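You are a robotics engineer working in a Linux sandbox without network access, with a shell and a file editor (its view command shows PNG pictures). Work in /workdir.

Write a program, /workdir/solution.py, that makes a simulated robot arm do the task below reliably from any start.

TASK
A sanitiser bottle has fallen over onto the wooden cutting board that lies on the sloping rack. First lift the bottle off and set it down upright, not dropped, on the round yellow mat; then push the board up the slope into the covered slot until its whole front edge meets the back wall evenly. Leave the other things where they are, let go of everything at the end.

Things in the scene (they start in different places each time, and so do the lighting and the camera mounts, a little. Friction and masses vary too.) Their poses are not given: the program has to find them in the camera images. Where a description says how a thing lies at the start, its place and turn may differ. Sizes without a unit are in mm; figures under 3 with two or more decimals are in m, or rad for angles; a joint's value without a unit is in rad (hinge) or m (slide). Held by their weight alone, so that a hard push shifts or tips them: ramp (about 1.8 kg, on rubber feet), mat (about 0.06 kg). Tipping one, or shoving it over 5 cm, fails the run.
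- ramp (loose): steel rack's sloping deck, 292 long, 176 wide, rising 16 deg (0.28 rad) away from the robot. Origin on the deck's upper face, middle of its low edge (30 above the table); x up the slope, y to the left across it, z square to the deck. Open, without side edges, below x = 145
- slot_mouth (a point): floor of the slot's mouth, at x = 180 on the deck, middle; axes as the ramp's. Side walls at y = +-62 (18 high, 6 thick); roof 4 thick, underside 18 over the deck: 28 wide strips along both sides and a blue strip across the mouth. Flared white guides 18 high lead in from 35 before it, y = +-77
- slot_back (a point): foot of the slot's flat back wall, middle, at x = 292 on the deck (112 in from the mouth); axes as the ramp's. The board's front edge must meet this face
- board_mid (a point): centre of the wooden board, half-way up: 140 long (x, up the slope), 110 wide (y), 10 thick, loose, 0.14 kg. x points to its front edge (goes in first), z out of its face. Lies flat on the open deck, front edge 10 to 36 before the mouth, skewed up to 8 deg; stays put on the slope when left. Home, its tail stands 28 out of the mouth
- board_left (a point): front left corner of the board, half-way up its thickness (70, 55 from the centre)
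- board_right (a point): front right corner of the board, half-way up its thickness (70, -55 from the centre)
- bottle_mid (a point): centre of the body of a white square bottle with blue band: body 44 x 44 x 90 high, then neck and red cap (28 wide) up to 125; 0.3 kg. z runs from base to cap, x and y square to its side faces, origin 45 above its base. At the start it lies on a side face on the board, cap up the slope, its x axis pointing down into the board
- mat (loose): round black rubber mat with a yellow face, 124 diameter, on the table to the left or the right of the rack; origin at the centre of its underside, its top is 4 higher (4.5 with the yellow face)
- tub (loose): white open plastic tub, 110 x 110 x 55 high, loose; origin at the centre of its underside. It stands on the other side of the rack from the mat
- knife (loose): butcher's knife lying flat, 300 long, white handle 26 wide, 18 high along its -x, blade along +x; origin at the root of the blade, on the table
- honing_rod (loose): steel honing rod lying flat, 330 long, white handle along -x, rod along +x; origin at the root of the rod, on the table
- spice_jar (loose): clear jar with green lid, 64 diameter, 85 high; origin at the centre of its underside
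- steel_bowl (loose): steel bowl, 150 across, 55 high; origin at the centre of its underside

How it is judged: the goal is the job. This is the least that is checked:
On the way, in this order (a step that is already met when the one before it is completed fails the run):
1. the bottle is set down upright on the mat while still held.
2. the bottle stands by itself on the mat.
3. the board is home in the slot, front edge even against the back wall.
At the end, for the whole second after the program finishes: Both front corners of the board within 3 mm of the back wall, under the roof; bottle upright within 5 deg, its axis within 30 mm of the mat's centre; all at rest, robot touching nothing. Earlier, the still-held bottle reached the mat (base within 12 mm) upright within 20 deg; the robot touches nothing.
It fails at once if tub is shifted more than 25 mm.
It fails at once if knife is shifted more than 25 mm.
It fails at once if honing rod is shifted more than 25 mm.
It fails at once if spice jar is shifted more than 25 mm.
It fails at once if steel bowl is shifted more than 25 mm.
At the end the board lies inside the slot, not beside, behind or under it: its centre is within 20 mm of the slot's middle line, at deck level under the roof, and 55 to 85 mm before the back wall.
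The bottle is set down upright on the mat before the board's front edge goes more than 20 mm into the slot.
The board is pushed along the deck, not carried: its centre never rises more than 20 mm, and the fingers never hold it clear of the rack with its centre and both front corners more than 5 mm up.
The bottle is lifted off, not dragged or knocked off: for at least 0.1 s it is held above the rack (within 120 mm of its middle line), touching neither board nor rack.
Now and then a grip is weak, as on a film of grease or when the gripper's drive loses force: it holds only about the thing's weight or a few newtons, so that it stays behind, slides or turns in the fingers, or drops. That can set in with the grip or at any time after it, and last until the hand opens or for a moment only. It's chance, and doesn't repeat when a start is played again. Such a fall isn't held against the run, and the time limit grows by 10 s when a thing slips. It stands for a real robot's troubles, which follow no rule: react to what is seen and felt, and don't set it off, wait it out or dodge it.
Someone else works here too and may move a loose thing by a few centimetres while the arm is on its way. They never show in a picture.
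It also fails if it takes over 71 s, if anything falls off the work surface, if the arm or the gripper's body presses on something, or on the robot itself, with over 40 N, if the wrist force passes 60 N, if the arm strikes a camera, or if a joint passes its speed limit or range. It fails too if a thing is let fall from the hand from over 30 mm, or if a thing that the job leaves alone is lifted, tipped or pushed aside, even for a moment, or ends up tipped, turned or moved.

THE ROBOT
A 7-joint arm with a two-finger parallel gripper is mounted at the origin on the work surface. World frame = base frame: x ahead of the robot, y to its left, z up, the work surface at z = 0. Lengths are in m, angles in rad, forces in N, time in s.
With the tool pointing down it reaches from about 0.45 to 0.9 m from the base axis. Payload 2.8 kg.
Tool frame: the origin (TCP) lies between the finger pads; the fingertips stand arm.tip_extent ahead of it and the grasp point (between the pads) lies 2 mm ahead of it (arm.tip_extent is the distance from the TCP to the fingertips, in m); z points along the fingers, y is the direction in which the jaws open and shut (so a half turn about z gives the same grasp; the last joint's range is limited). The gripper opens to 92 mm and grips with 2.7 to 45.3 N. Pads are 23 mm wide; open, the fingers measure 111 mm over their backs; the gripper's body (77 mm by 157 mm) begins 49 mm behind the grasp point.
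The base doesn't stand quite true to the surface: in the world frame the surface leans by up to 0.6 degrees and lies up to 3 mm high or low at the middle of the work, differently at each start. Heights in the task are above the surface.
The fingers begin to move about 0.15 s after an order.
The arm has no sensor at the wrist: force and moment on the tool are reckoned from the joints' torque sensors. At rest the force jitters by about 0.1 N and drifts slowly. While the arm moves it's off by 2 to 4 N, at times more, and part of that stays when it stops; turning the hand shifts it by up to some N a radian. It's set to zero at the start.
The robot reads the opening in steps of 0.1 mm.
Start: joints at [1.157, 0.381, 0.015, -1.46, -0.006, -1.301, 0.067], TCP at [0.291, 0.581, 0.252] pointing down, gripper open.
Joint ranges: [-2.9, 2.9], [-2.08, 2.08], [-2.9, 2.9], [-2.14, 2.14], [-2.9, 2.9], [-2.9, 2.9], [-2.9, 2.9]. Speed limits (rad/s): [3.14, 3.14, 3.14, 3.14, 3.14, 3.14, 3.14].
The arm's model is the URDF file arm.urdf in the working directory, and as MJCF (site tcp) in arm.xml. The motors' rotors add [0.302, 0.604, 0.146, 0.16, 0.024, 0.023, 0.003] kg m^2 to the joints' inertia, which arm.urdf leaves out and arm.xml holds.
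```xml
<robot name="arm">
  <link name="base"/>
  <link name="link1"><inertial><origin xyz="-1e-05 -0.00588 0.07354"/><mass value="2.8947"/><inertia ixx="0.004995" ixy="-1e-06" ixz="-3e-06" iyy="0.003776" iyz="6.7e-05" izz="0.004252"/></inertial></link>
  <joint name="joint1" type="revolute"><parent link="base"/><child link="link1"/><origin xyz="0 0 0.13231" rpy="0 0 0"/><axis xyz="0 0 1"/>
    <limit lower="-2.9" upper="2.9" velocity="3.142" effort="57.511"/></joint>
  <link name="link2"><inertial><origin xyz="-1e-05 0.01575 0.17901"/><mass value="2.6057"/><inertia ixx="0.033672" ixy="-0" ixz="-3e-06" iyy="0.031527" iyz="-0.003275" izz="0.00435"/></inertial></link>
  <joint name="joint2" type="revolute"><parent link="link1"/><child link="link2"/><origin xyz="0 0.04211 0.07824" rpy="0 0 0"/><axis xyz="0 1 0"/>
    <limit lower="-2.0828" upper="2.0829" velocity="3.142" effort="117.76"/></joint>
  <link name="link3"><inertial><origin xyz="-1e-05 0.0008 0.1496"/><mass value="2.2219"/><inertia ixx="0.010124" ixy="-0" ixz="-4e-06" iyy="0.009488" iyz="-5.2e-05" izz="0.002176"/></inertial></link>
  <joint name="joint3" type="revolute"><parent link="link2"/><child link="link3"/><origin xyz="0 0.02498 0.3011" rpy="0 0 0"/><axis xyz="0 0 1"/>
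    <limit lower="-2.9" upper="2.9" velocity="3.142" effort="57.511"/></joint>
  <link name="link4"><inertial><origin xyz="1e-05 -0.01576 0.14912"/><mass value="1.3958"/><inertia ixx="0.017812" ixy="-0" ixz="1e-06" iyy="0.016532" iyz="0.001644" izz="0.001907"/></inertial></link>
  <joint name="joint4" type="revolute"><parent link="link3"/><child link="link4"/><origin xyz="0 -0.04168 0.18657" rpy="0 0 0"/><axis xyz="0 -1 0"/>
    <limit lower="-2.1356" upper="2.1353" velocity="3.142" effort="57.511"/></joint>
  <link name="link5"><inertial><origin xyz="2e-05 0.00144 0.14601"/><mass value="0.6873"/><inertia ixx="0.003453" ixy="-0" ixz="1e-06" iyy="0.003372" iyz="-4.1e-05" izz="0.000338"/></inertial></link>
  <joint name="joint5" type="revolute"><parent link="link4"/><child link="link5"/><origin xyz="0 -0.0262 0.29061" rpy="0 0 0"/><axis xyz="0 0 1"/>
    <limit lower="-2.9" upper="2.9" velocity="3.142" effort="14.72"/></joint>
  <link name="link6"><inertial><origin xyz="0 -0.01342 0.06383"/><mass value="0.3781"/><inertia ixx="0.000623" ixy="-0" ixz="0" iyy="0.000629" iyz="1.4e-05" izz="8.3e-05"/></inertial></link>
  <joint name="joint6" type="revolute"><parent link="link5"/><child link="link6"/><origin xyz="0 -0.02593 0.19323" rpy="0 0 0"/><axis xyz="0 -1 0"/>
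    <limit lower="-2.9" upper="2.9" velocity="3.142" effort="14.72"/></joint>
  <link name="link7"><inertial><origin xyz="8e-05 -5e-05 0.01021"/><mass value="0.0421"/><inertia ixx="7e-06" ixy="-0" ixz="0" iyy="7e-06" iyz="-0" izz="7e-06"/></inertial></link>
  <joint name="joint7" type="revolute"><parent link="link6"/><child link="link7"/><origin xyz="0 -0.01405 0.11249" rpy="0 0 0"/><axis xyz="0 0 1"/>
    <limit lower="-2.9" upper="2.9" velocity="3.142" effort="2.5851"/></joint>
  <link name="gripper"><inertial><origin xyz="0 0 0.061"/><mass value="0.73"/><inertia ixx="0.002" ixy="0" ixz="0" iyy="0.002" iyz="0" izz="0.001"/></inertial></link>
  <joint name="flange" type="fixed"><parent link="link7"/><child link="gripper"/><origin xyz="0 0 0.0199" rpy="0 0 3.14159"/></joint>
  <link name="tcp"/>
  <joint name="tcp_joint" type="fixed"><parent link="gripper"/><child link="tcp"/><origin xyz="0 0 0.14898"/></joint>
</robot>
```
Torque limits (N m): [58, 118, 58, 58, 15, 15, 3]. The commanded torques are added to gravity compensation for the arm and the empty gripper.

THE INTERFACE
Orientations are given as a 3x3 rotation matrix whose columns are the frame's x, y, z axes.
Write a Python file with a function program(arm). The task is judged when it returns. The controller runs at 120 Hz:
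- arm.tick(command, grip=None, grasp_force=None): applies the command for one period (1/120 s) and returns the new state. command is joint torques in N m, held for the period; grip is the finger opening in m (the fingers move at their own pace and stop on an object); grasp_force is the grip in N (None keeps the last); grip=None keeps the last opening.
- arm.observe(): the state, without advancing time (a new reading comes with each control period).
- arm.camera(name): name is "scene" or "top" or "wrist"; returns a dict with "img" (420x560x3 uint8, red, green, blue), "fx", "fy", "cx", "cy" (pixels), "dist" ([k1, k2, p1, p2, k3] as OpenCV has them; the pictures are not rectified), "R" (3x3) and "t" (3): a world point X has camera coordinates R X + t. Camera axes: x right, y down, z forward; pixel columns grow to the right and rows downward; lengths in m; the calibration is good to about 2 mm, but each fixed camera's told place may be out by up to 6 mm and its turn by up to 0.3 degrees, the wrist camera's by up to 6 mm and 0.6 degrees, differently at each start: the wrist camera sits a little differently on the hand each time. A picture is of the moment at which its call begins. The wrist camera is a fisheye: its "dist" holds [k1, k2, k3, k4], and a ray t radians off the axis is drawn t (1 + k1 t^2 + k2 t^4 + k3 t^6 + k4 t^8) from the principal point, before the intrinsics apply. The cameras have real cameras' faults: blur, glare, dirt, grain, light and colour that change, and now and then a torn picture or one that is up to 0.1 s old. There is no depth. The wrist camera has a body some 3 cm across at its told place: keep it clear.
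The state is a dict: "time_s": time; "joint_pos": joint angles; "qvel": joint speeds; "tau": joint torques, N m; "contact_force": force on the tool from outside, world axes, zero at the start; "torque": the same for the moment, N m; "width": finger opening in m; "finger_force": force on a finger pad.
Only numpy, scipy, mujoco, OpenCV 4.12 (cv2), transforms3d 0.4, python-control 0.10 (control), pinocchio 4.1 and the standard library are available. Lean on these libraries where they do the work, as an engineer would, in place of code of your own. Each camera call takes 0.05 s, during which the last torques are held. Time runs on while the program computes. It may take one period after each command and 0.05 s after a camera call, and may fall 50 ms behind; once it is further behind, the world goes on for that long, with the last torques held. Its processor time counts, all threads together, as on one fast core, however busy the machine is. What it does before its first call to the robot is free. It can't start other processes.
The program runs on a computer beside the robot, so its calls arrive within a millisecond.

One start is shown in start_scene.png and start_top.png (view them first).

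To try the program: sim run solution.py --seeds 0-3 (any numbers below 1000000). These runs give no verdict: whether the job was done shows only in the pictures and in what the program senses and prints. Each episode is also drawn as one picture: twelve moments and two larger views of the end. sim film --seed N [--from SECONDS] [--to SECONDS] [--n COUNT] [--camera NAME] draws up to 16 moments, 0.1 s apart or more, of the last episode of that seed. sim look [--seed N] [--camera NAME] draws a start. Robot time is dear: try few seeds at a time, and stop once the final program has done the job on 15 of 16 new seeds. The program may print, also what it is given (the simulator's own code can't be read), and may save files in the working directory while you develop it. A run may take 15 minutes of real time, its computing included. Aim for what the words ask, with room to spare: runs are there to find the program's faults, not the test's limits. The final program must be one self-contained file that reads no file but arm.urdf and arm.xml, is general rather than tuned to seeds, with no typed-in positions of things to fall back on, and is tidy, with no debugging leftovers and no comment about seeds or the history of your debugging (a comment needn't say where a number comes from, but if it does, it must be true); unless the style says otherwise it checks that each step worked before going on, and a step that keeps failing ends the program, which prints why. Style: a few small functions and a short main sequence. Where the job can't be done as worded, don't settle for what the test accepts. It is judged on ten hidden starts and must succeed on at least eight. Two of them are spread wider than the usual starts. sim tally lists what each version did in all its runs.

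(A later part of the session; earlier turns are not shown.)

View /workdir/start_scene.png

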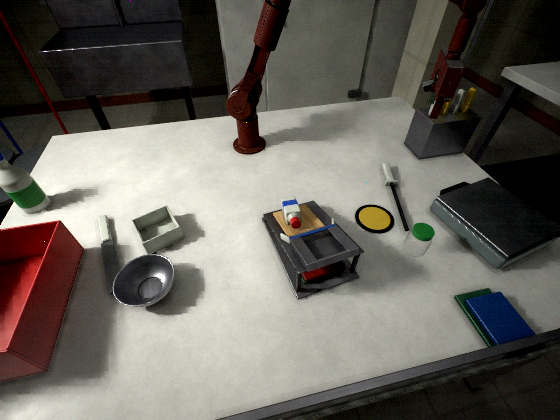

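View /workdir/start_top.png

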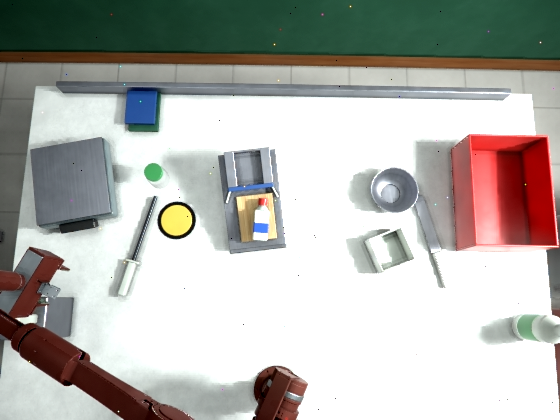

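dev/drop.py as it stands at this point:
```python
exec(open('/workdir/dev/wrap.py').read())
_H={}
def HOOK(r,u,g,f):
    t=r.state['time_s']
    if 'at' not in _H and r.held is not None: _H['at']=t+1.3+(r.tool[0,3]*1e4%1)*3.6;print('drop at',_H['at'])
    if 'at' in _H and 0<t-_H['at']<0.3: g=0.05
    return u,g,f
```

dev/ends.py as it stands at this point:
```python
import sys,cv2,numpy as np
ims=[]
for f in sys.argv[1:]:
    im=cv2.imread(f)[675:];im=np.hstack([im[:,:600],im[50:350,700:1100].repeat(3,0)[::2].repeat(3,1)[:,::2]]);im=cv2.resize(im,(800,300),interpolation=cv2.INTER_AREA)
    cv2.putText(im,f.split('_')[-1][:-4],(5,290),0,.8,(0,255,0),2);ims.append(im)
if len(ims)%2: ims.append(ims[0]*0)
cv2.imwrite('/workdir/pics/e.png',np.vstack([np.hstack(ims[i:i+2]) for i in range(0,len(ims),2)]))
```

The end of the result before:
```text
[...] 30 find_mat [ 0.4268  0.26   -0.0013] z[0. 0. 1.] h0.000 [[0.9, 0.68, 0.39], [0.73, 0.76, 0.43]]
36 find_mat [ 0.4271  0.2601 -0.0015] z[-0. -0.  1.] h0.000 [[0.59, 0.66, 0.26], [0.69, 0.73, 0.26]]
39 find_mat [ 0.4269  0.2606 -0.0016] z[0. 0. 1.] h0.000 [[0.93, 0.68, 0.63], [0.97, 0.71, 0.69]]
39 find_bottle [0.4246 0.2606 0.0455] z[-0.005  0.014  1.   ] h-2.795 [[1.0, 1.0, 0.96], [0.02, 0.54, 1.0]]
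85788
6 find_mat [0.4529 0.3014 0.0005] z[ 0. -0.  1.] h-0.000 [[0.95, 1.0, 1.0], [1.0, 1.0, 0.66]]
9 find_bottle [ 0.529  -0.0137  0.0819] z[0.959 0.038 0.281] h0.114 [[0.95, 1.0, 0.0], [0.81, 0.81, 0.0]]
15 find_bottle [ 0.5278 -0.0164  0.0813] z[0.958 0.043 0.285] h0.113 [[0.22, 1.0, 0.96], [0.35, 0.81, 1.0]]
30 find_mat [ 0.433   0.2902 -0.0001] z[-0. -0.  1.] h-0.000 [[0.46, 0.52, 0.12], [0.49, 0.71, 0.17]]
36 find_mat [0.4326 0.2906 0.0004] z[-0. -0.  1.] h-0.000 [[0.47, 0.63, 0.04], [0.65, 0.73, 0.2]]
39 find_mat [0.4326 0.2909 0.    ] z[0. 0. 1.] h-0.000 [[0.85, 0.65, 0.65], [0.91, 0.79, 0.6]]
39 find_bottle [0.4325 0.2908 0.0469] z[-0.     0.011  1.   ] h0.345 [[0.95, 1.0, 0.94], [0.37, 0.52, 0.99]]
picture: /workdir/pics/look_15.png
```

```bash
cd /workdir; python - <<'E'
import cv2,numpy as np
a=cv2.resize(cv2.imread('pics/look_15.png')[130:290,320:480],(480,480),interpolation=2);b=cv2.resize(cv2.imread('pics/film_17_21.png')[675:,600:][139:310,343:514],(480,480),interpolation=2)
cv2.imwrite('pics/w.png',np.hstack([a,b]))
E
sim run dev/drop.py --seeds 20; sim run dev/drop.py --seeds 24-26
```

View /workdir/pics/w.png

```text
seed 20: ran (25.62 s, 1.84 s of it while the program computed)
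  peaks (forces smoothed over 0.04 s; joint_speed as a share of its limit): {'wrist_N': 4.4, 'joint_speed': 0.49}; upsets: ['mat was moved 26 mm at 1.6 s']
  printed:
    drop at 12.308106549195273
    stand_bottle: cannot see the bottle in the hand
    stand_bottle: there is no clear way to grasp the bottle
    stand_bottle: there is no clear way to grasp the bottle
    stand_bottle: there is no clear way to grasp the bottle
    Stopping: stand_bottle keeps failing.
    tag 15295
seed 20 drawn, picture: /workdir/pics/film_18_20.png
1 run
seed 24: ran (35.69 s, 1.4 s of it while the program computed)
  peaks (forces smoothed over 0.04 s; joint_speed as a share of its limit): {'wrist_N': 6.58, 'joint_speed': 0.46}; upsets: ['mat was moved 35 mm at 2.1 s']
  printed:
    drop at 13.17950284919134
    The bottle stands on the mat and the board is home.
    tag 90920
seed 25: ran (25.52 s, 2.09 s of it while the program computed)
  peaks (forces smoothed over 0.04 s; joint_speed as a share of its limit): {'wrist_N': 4.0, 'joint_speed': 0.5}
  printed:
    drop at 11.726815396465593
    stand_bottle: the bottle slipped out of the hand
    stand_bottle: there is no clear way to grasp the bottle
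    stand_bottle: there is no clear way to grasp the bottle
    stand_bottle: there is no clear way to grasp the bottle
    Stopping: stand_bottle keeps failing.
    tag 66269
seed 26: ran (36.03 s, 1.28 s of it while the program computed)
  peaks (forces smoothed over 0.04 s; joint_speed as a share of its limit): {'wrist_N': 6.58, 'joint_speed': 0.49}
  printed:
    drop at 12.796555705590672
    The bottle stands on the mat and the board is home.
    tag 82814
seed 24 drawn, picture: /workdir/pics/film_21_24.png
seed 25 drawn, picture: /workdir/pics/film_21_25.png
seed 26 drawn, picture: /workdir/pics/film_21_26.png
3 run
```

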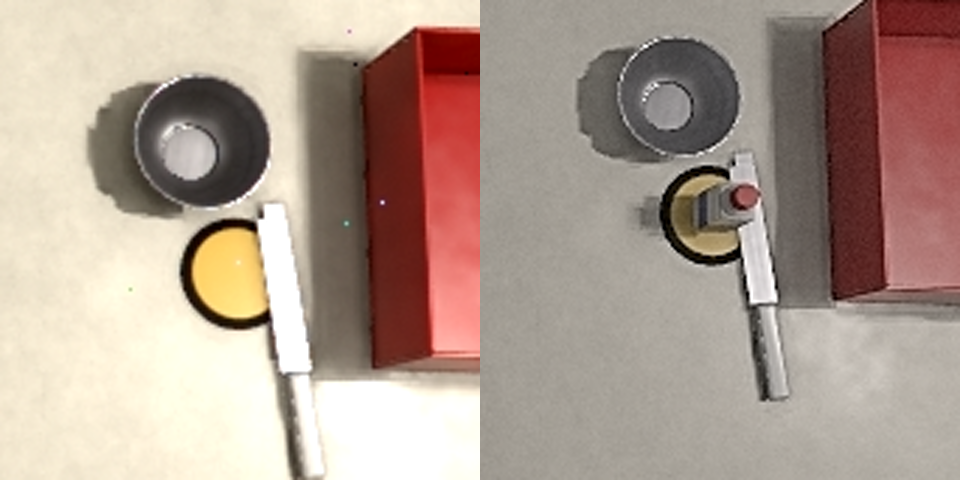

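```bash
cd /workdir; for t in 15295 66269 90920 82814; do echo; head -3 data/r_$t.txt | cut -c1-110;sed -n '13,$p' data/r_$t.txt | grep -E "find_bottle|choose|feel|FAIL|wall|grip|find_mat" | cut -c1-120 | head -14; done; python dev/ends.py pics/film_18_20.png pics/film_21_{24,25,26}.png
```

View /workdir/pics/e.png

```text

0.26-0.26 find_rack [0.4353 0.028  0.0001] z[0. 0. 1.] h0.008 | [ 0.0841 -0.0079 -0.    ] z[0. 0. 1.] h0.131 [
0.52-0.52 find_mat [ 0.3745  0.3688 -0.0009] z[0. 0. 1.] h0.000 [[1.0, 0.98, 1.0], [1.0, 1.0, 0.5]] shot6
0.78-0.78 find_obstacles [(array([0.62 , 0.352]), 0.036, 0.085), (array([ 0.636, -0.376]), 0.075, 0.055)] [[1.
9.12-9.12 choose [0.3756 0.3657 0.0648] z[-0.286  0.786 -0.549] h1.920 w=0.0438 shot27
13.07 find_bottle_held FAIL cannot see the bottle in the hand shot30
13.43 find_bottle_held FAIL cannot see the bottle in the hand shot33
13.78 find_bottle_held FAIL cannot see the bottle in the hand shot36
13.88-14.59 grip None w=0.0739 shot36
15.64-15.76 find_bottle [0.3518 0.4503 0.023 ] z[-0.321  0.945  0.058] h1.809 [[0.95, 0.52, 0.71], [0.84, 0.72, 0.97]] s
19.30-19.43 find_bottle [0.3502 0.4502 0.0224] z[-0.334  0.94   0.065] h1.919 [[0.42, 0.66, 0.59], [0.86, 0.76, 0.79]] s
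19.43-19.43 choose None w=0.0739 shot45
19.69-19.85 find_bottle [0.3501 0.4502 0.0223] z[-0.335  0.94   0.063] h1.957 [[0.42, 0.65, 0.69], [0.86, 0.78, 0.85]] s
21.62-21.75 find_bottle [0.3504 0.4502 0.0226] z[-0.332  0.941  0.066] h1.972 [[0.26, 0.66, 0.67], [0.87, 0.78, 0.81]] s
21.75-21.75 choose None w=0.0739 shot54
22.01-22.31 find_bottle [0.3504 0.4503 0.0225] z[-0.332  0.941  0.065] h2.016 [[0.26, 0.68, 0.69], [0.86, 0.79, 0.81]] s
24.15-24.32 find_bottle [0.3513 0.4505 0.0234] z[-0.327  0.943  0.066] h1.809 [[0.21, 0.68, 1.0], [0.85, 0.77, 0.96]] sh
24.32-24.32 choose None w=0.0739 shot63

0.26-0.45 find_rack [ 0.4432 -0.058  -0.0004] z[ 0. -0.  1.] h0.105 | [ 0.0863 -0.0023 -0.    ] z[ 0. -0.  1.]
0.71-0.76 find_mat [ 0.399   0.2158 -0.0011] z[ 0. -0.  1.] h0.000 [[1.0, 1.0, 0.49], [1.0, 0.93, 0.45]] shot6
1.02-1.08 find_obstacles [(array([0.616, 0.388]), 0.036, 0.085), (array([ 0.632, -0.292]), 0.075, 0.055)] [[1.
9.83-9.83 choose [0.4005 0.2135 0.0619] z[-0.414  0.717 -0.56 ] h2.094 w=0.0438 shot27
13.63-14.34 grip None w=0.0739 shot27
15.39-15.58 find_bottle [0.3433 0.162  0.0215] z[-0.599  0.8   -0.018] h-0.061 [[0.95, 0.05, 0.7], [0.79, 0.12, 0.12]] s
19.26-19.43 find_bottle [0.3422 0.165  0.0215] z[-0.599  0.8   -0.018] h0.210 [[0.9, 0.85, 0.86], [0.84, 0.79, 0.89]] sh
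19.43-19.43 choose None w=0.0739 shot36
19.68-19.87 find_bottle [0.3419 0.1652 0.0214] z[-0.597  0.802 -0.015] h0.284 [[0.9, 0.85, 0.87], [0.85, 0.81, 0.97]] sh
21.72-21.85 find_bottle [0.3419 0.1651 0.0213] z[-0.597  0.802 -0.011] h0.356 [[0.95, 0.85, 0.87], [0.8, 0.82, 0.63]] sh
21.85-21.85 choose None w=0.0739 shot45
22.11-22.23 find_bottle [0.3418 0.1652 0.0213] z[-0.598  0.802 -0.013] h0.353 [[0.95, 0.85, 0.78], [0.8, 0.83, 0.95]] sh
24.01-24.22 find_bottle [0.342  0.1651 0.0214] z[-0.598  0.801 -0.013] h0.319 [[0.95, 0.85, 0.81], [0.81, 0.77, 0.59]] s
24.22-24.22 choose None w=0.0739 shot54

0.26-0.37 find_rack [ 0.4115 -0.1002 -0.0006] z[0. 0. 1.] h0.006 | [ 0.0886  0.0015 -0.    ] z[0. 0. 1.] h-0.1
0.62-0.62 find_mat [ 0.5663  0.3363 -0.0008] z[ 0. -0.  1.] h-0.000 [[1.0, 1.0, 0.62], [1.0, 1.0, 0.76]] shot6
0.88-0.94 find_obstacles [(array([0.704, 0.476]), 0.036, 0.085), (array([ 0.636, -0.324]), 0.075, 0.055)] [[1.
9.78-9.78 choose [0.5644 0.3299 0.0676] z[ 0.287  0.788 -0.544] h1.222 w=0.0439 shot27
13.70-13.77 find_bottle_held [-0.0274 -0.0006  0.0306] z[ 0.825 -0.    -0.564] h-0.000 [[1.0, 1.0, 0.99], [0.1, 0.67, 0.
14.03-14.03 find_mat [ 0.5323  0.3238 -0.0001] z[ 0. -0.  1.] h0.000 [[0.33, 0.0, 0.0], [0.47, 0.48, 0.03]] shot33
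14.03-14.03 choose [0.5311 0.314  0.0893] z[ 0.143  0.813 -0.564] h1.396 w=0.0442 shot33
15.02-15.16 find_bottle_held [-0.0261 -0.0008  0.0306] z[ 0.821 -0.    -0.57 ] h-0.000 [[1.0, 1.0, 0.91], [0.12, 0.38, 0
15.42-15.42 find_mat [ 0.5333  0.3203 -0.0002] z[-0. -0.  1.] h-0.000 [[0.14, 0.76, 0.08], [0.49, 0.79, 0.19]] shot39
15.42-16.51 feel True w=0.0442 shot39
16.51-17.02 grip None w=0.0739 shot39
18.07-18.07 find_mat [ 0.5325  0.3238 -0.001 ] z[-0. -0.  1.] h-0.000 [[0.51, 0.77, 0.2], [0.61, 0.84, 0.29]] shot42
18.07-18.29 find_bottle [0.5285 0.3248 0.0469] z[-0.006  0.011  1.   ] h-1.751 [[1.0, 0.84, 0.99], [0.19, 0.91, 0.72]] s
22.36-23.42 feel True w=0.0739 shot45
24.86-25.73 feel False w=0.0739 shot45
25.73-30.92 feel True w=0.0739 shot45
34.39-34.39 wall_gap -0.0004895013785019553 w=0.0739 shot48

0.26-0.33 find_rack [ 0.4226  0.0061 -0.0012] z[0. 0. 1.] h-0.050 | [ 0.0903 -0.0039  0.    ] z[0. 0. 1.] h0.0
0.59-0.59 find_mat [ 0.4736  0.3253 -0.001 ] z[ 0. -0.  1.] h-0.000 [[1.0, 1.0, 0.71], [1.0, 1.0, 0.86]] shot6
0.85-0.85 find_obstacles [(array([0.684, 0.4  ]), 0.036, 0.085), (array([ 0.648, -0.38 ]), 0.075, 0.055)] [[1.
9.35-9.35 choose [0.4737 0.3211 0.0627] z[-0.     0.837 -0.547] h1.571 w=0.0438 shot27
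13.28-13.38 find_bottle_held [-0.0286 -0.0001  0.0357] z[ 0.931 -0.    -0.365] h0.000 [[1.0, 1.0, 0.9], [0.1, 0.26, 0.11
13.64-13.64 find_mat [ 0.474  0.326 -0.002] z[ 0. -0.  1.] h0.000 [[0.3, 0.67, 0.21], [0.51, 0.72, 0.21]] shot33
13.69-13.69 choose [0.4781 0.3037 0.0872] z[-0.162  0.917 -0.365] h1.745 w=0.0441 shot33
14.56-14.70 find_bottle_held [-0.0304 -0.0003  0.0322] z[ 0.873 -0.    -0.488] h0.000 [[1.0, 1.0, 0.95], [0.11, 0.54, 0.
14.96-14.96 find_mat [ 0.4756  0.3256 -0.001 ] z[0. 0. 1.] h-0.000 [[0.76, 0.62, 0.18], [0.82, 0.73, 0.03]] shot39
14.96-16.18 feel True w=0.0439 shot39
16.18-16.69 grip None w=0.0739 shot39
17.71-17.71 find_mat [ 0.4749  0.3248 -0.0023] z[ 0. -0.  1.] h-0.000 [[0.89, 0.72, 0.68], [0.97, 0.7, 0.45]] shot42
17.71-17.97 find_bottle [0.4734 0.3262 0.0451] z[0.001 0.006 1.   ] h-2.968 [[1.0, 1.0, 0.99], [0.02, 0.91, 0.94]] shot4
22.41-23.61 feel True w=0.0739 shot45
25.05-25.93 feel False w=0.0739 shot45
25.93-31.25 feel True w=0.0739 shot45
34.67-34.67 wall_gap -9.115078059490633e-05 w=0.0739 shot48
```

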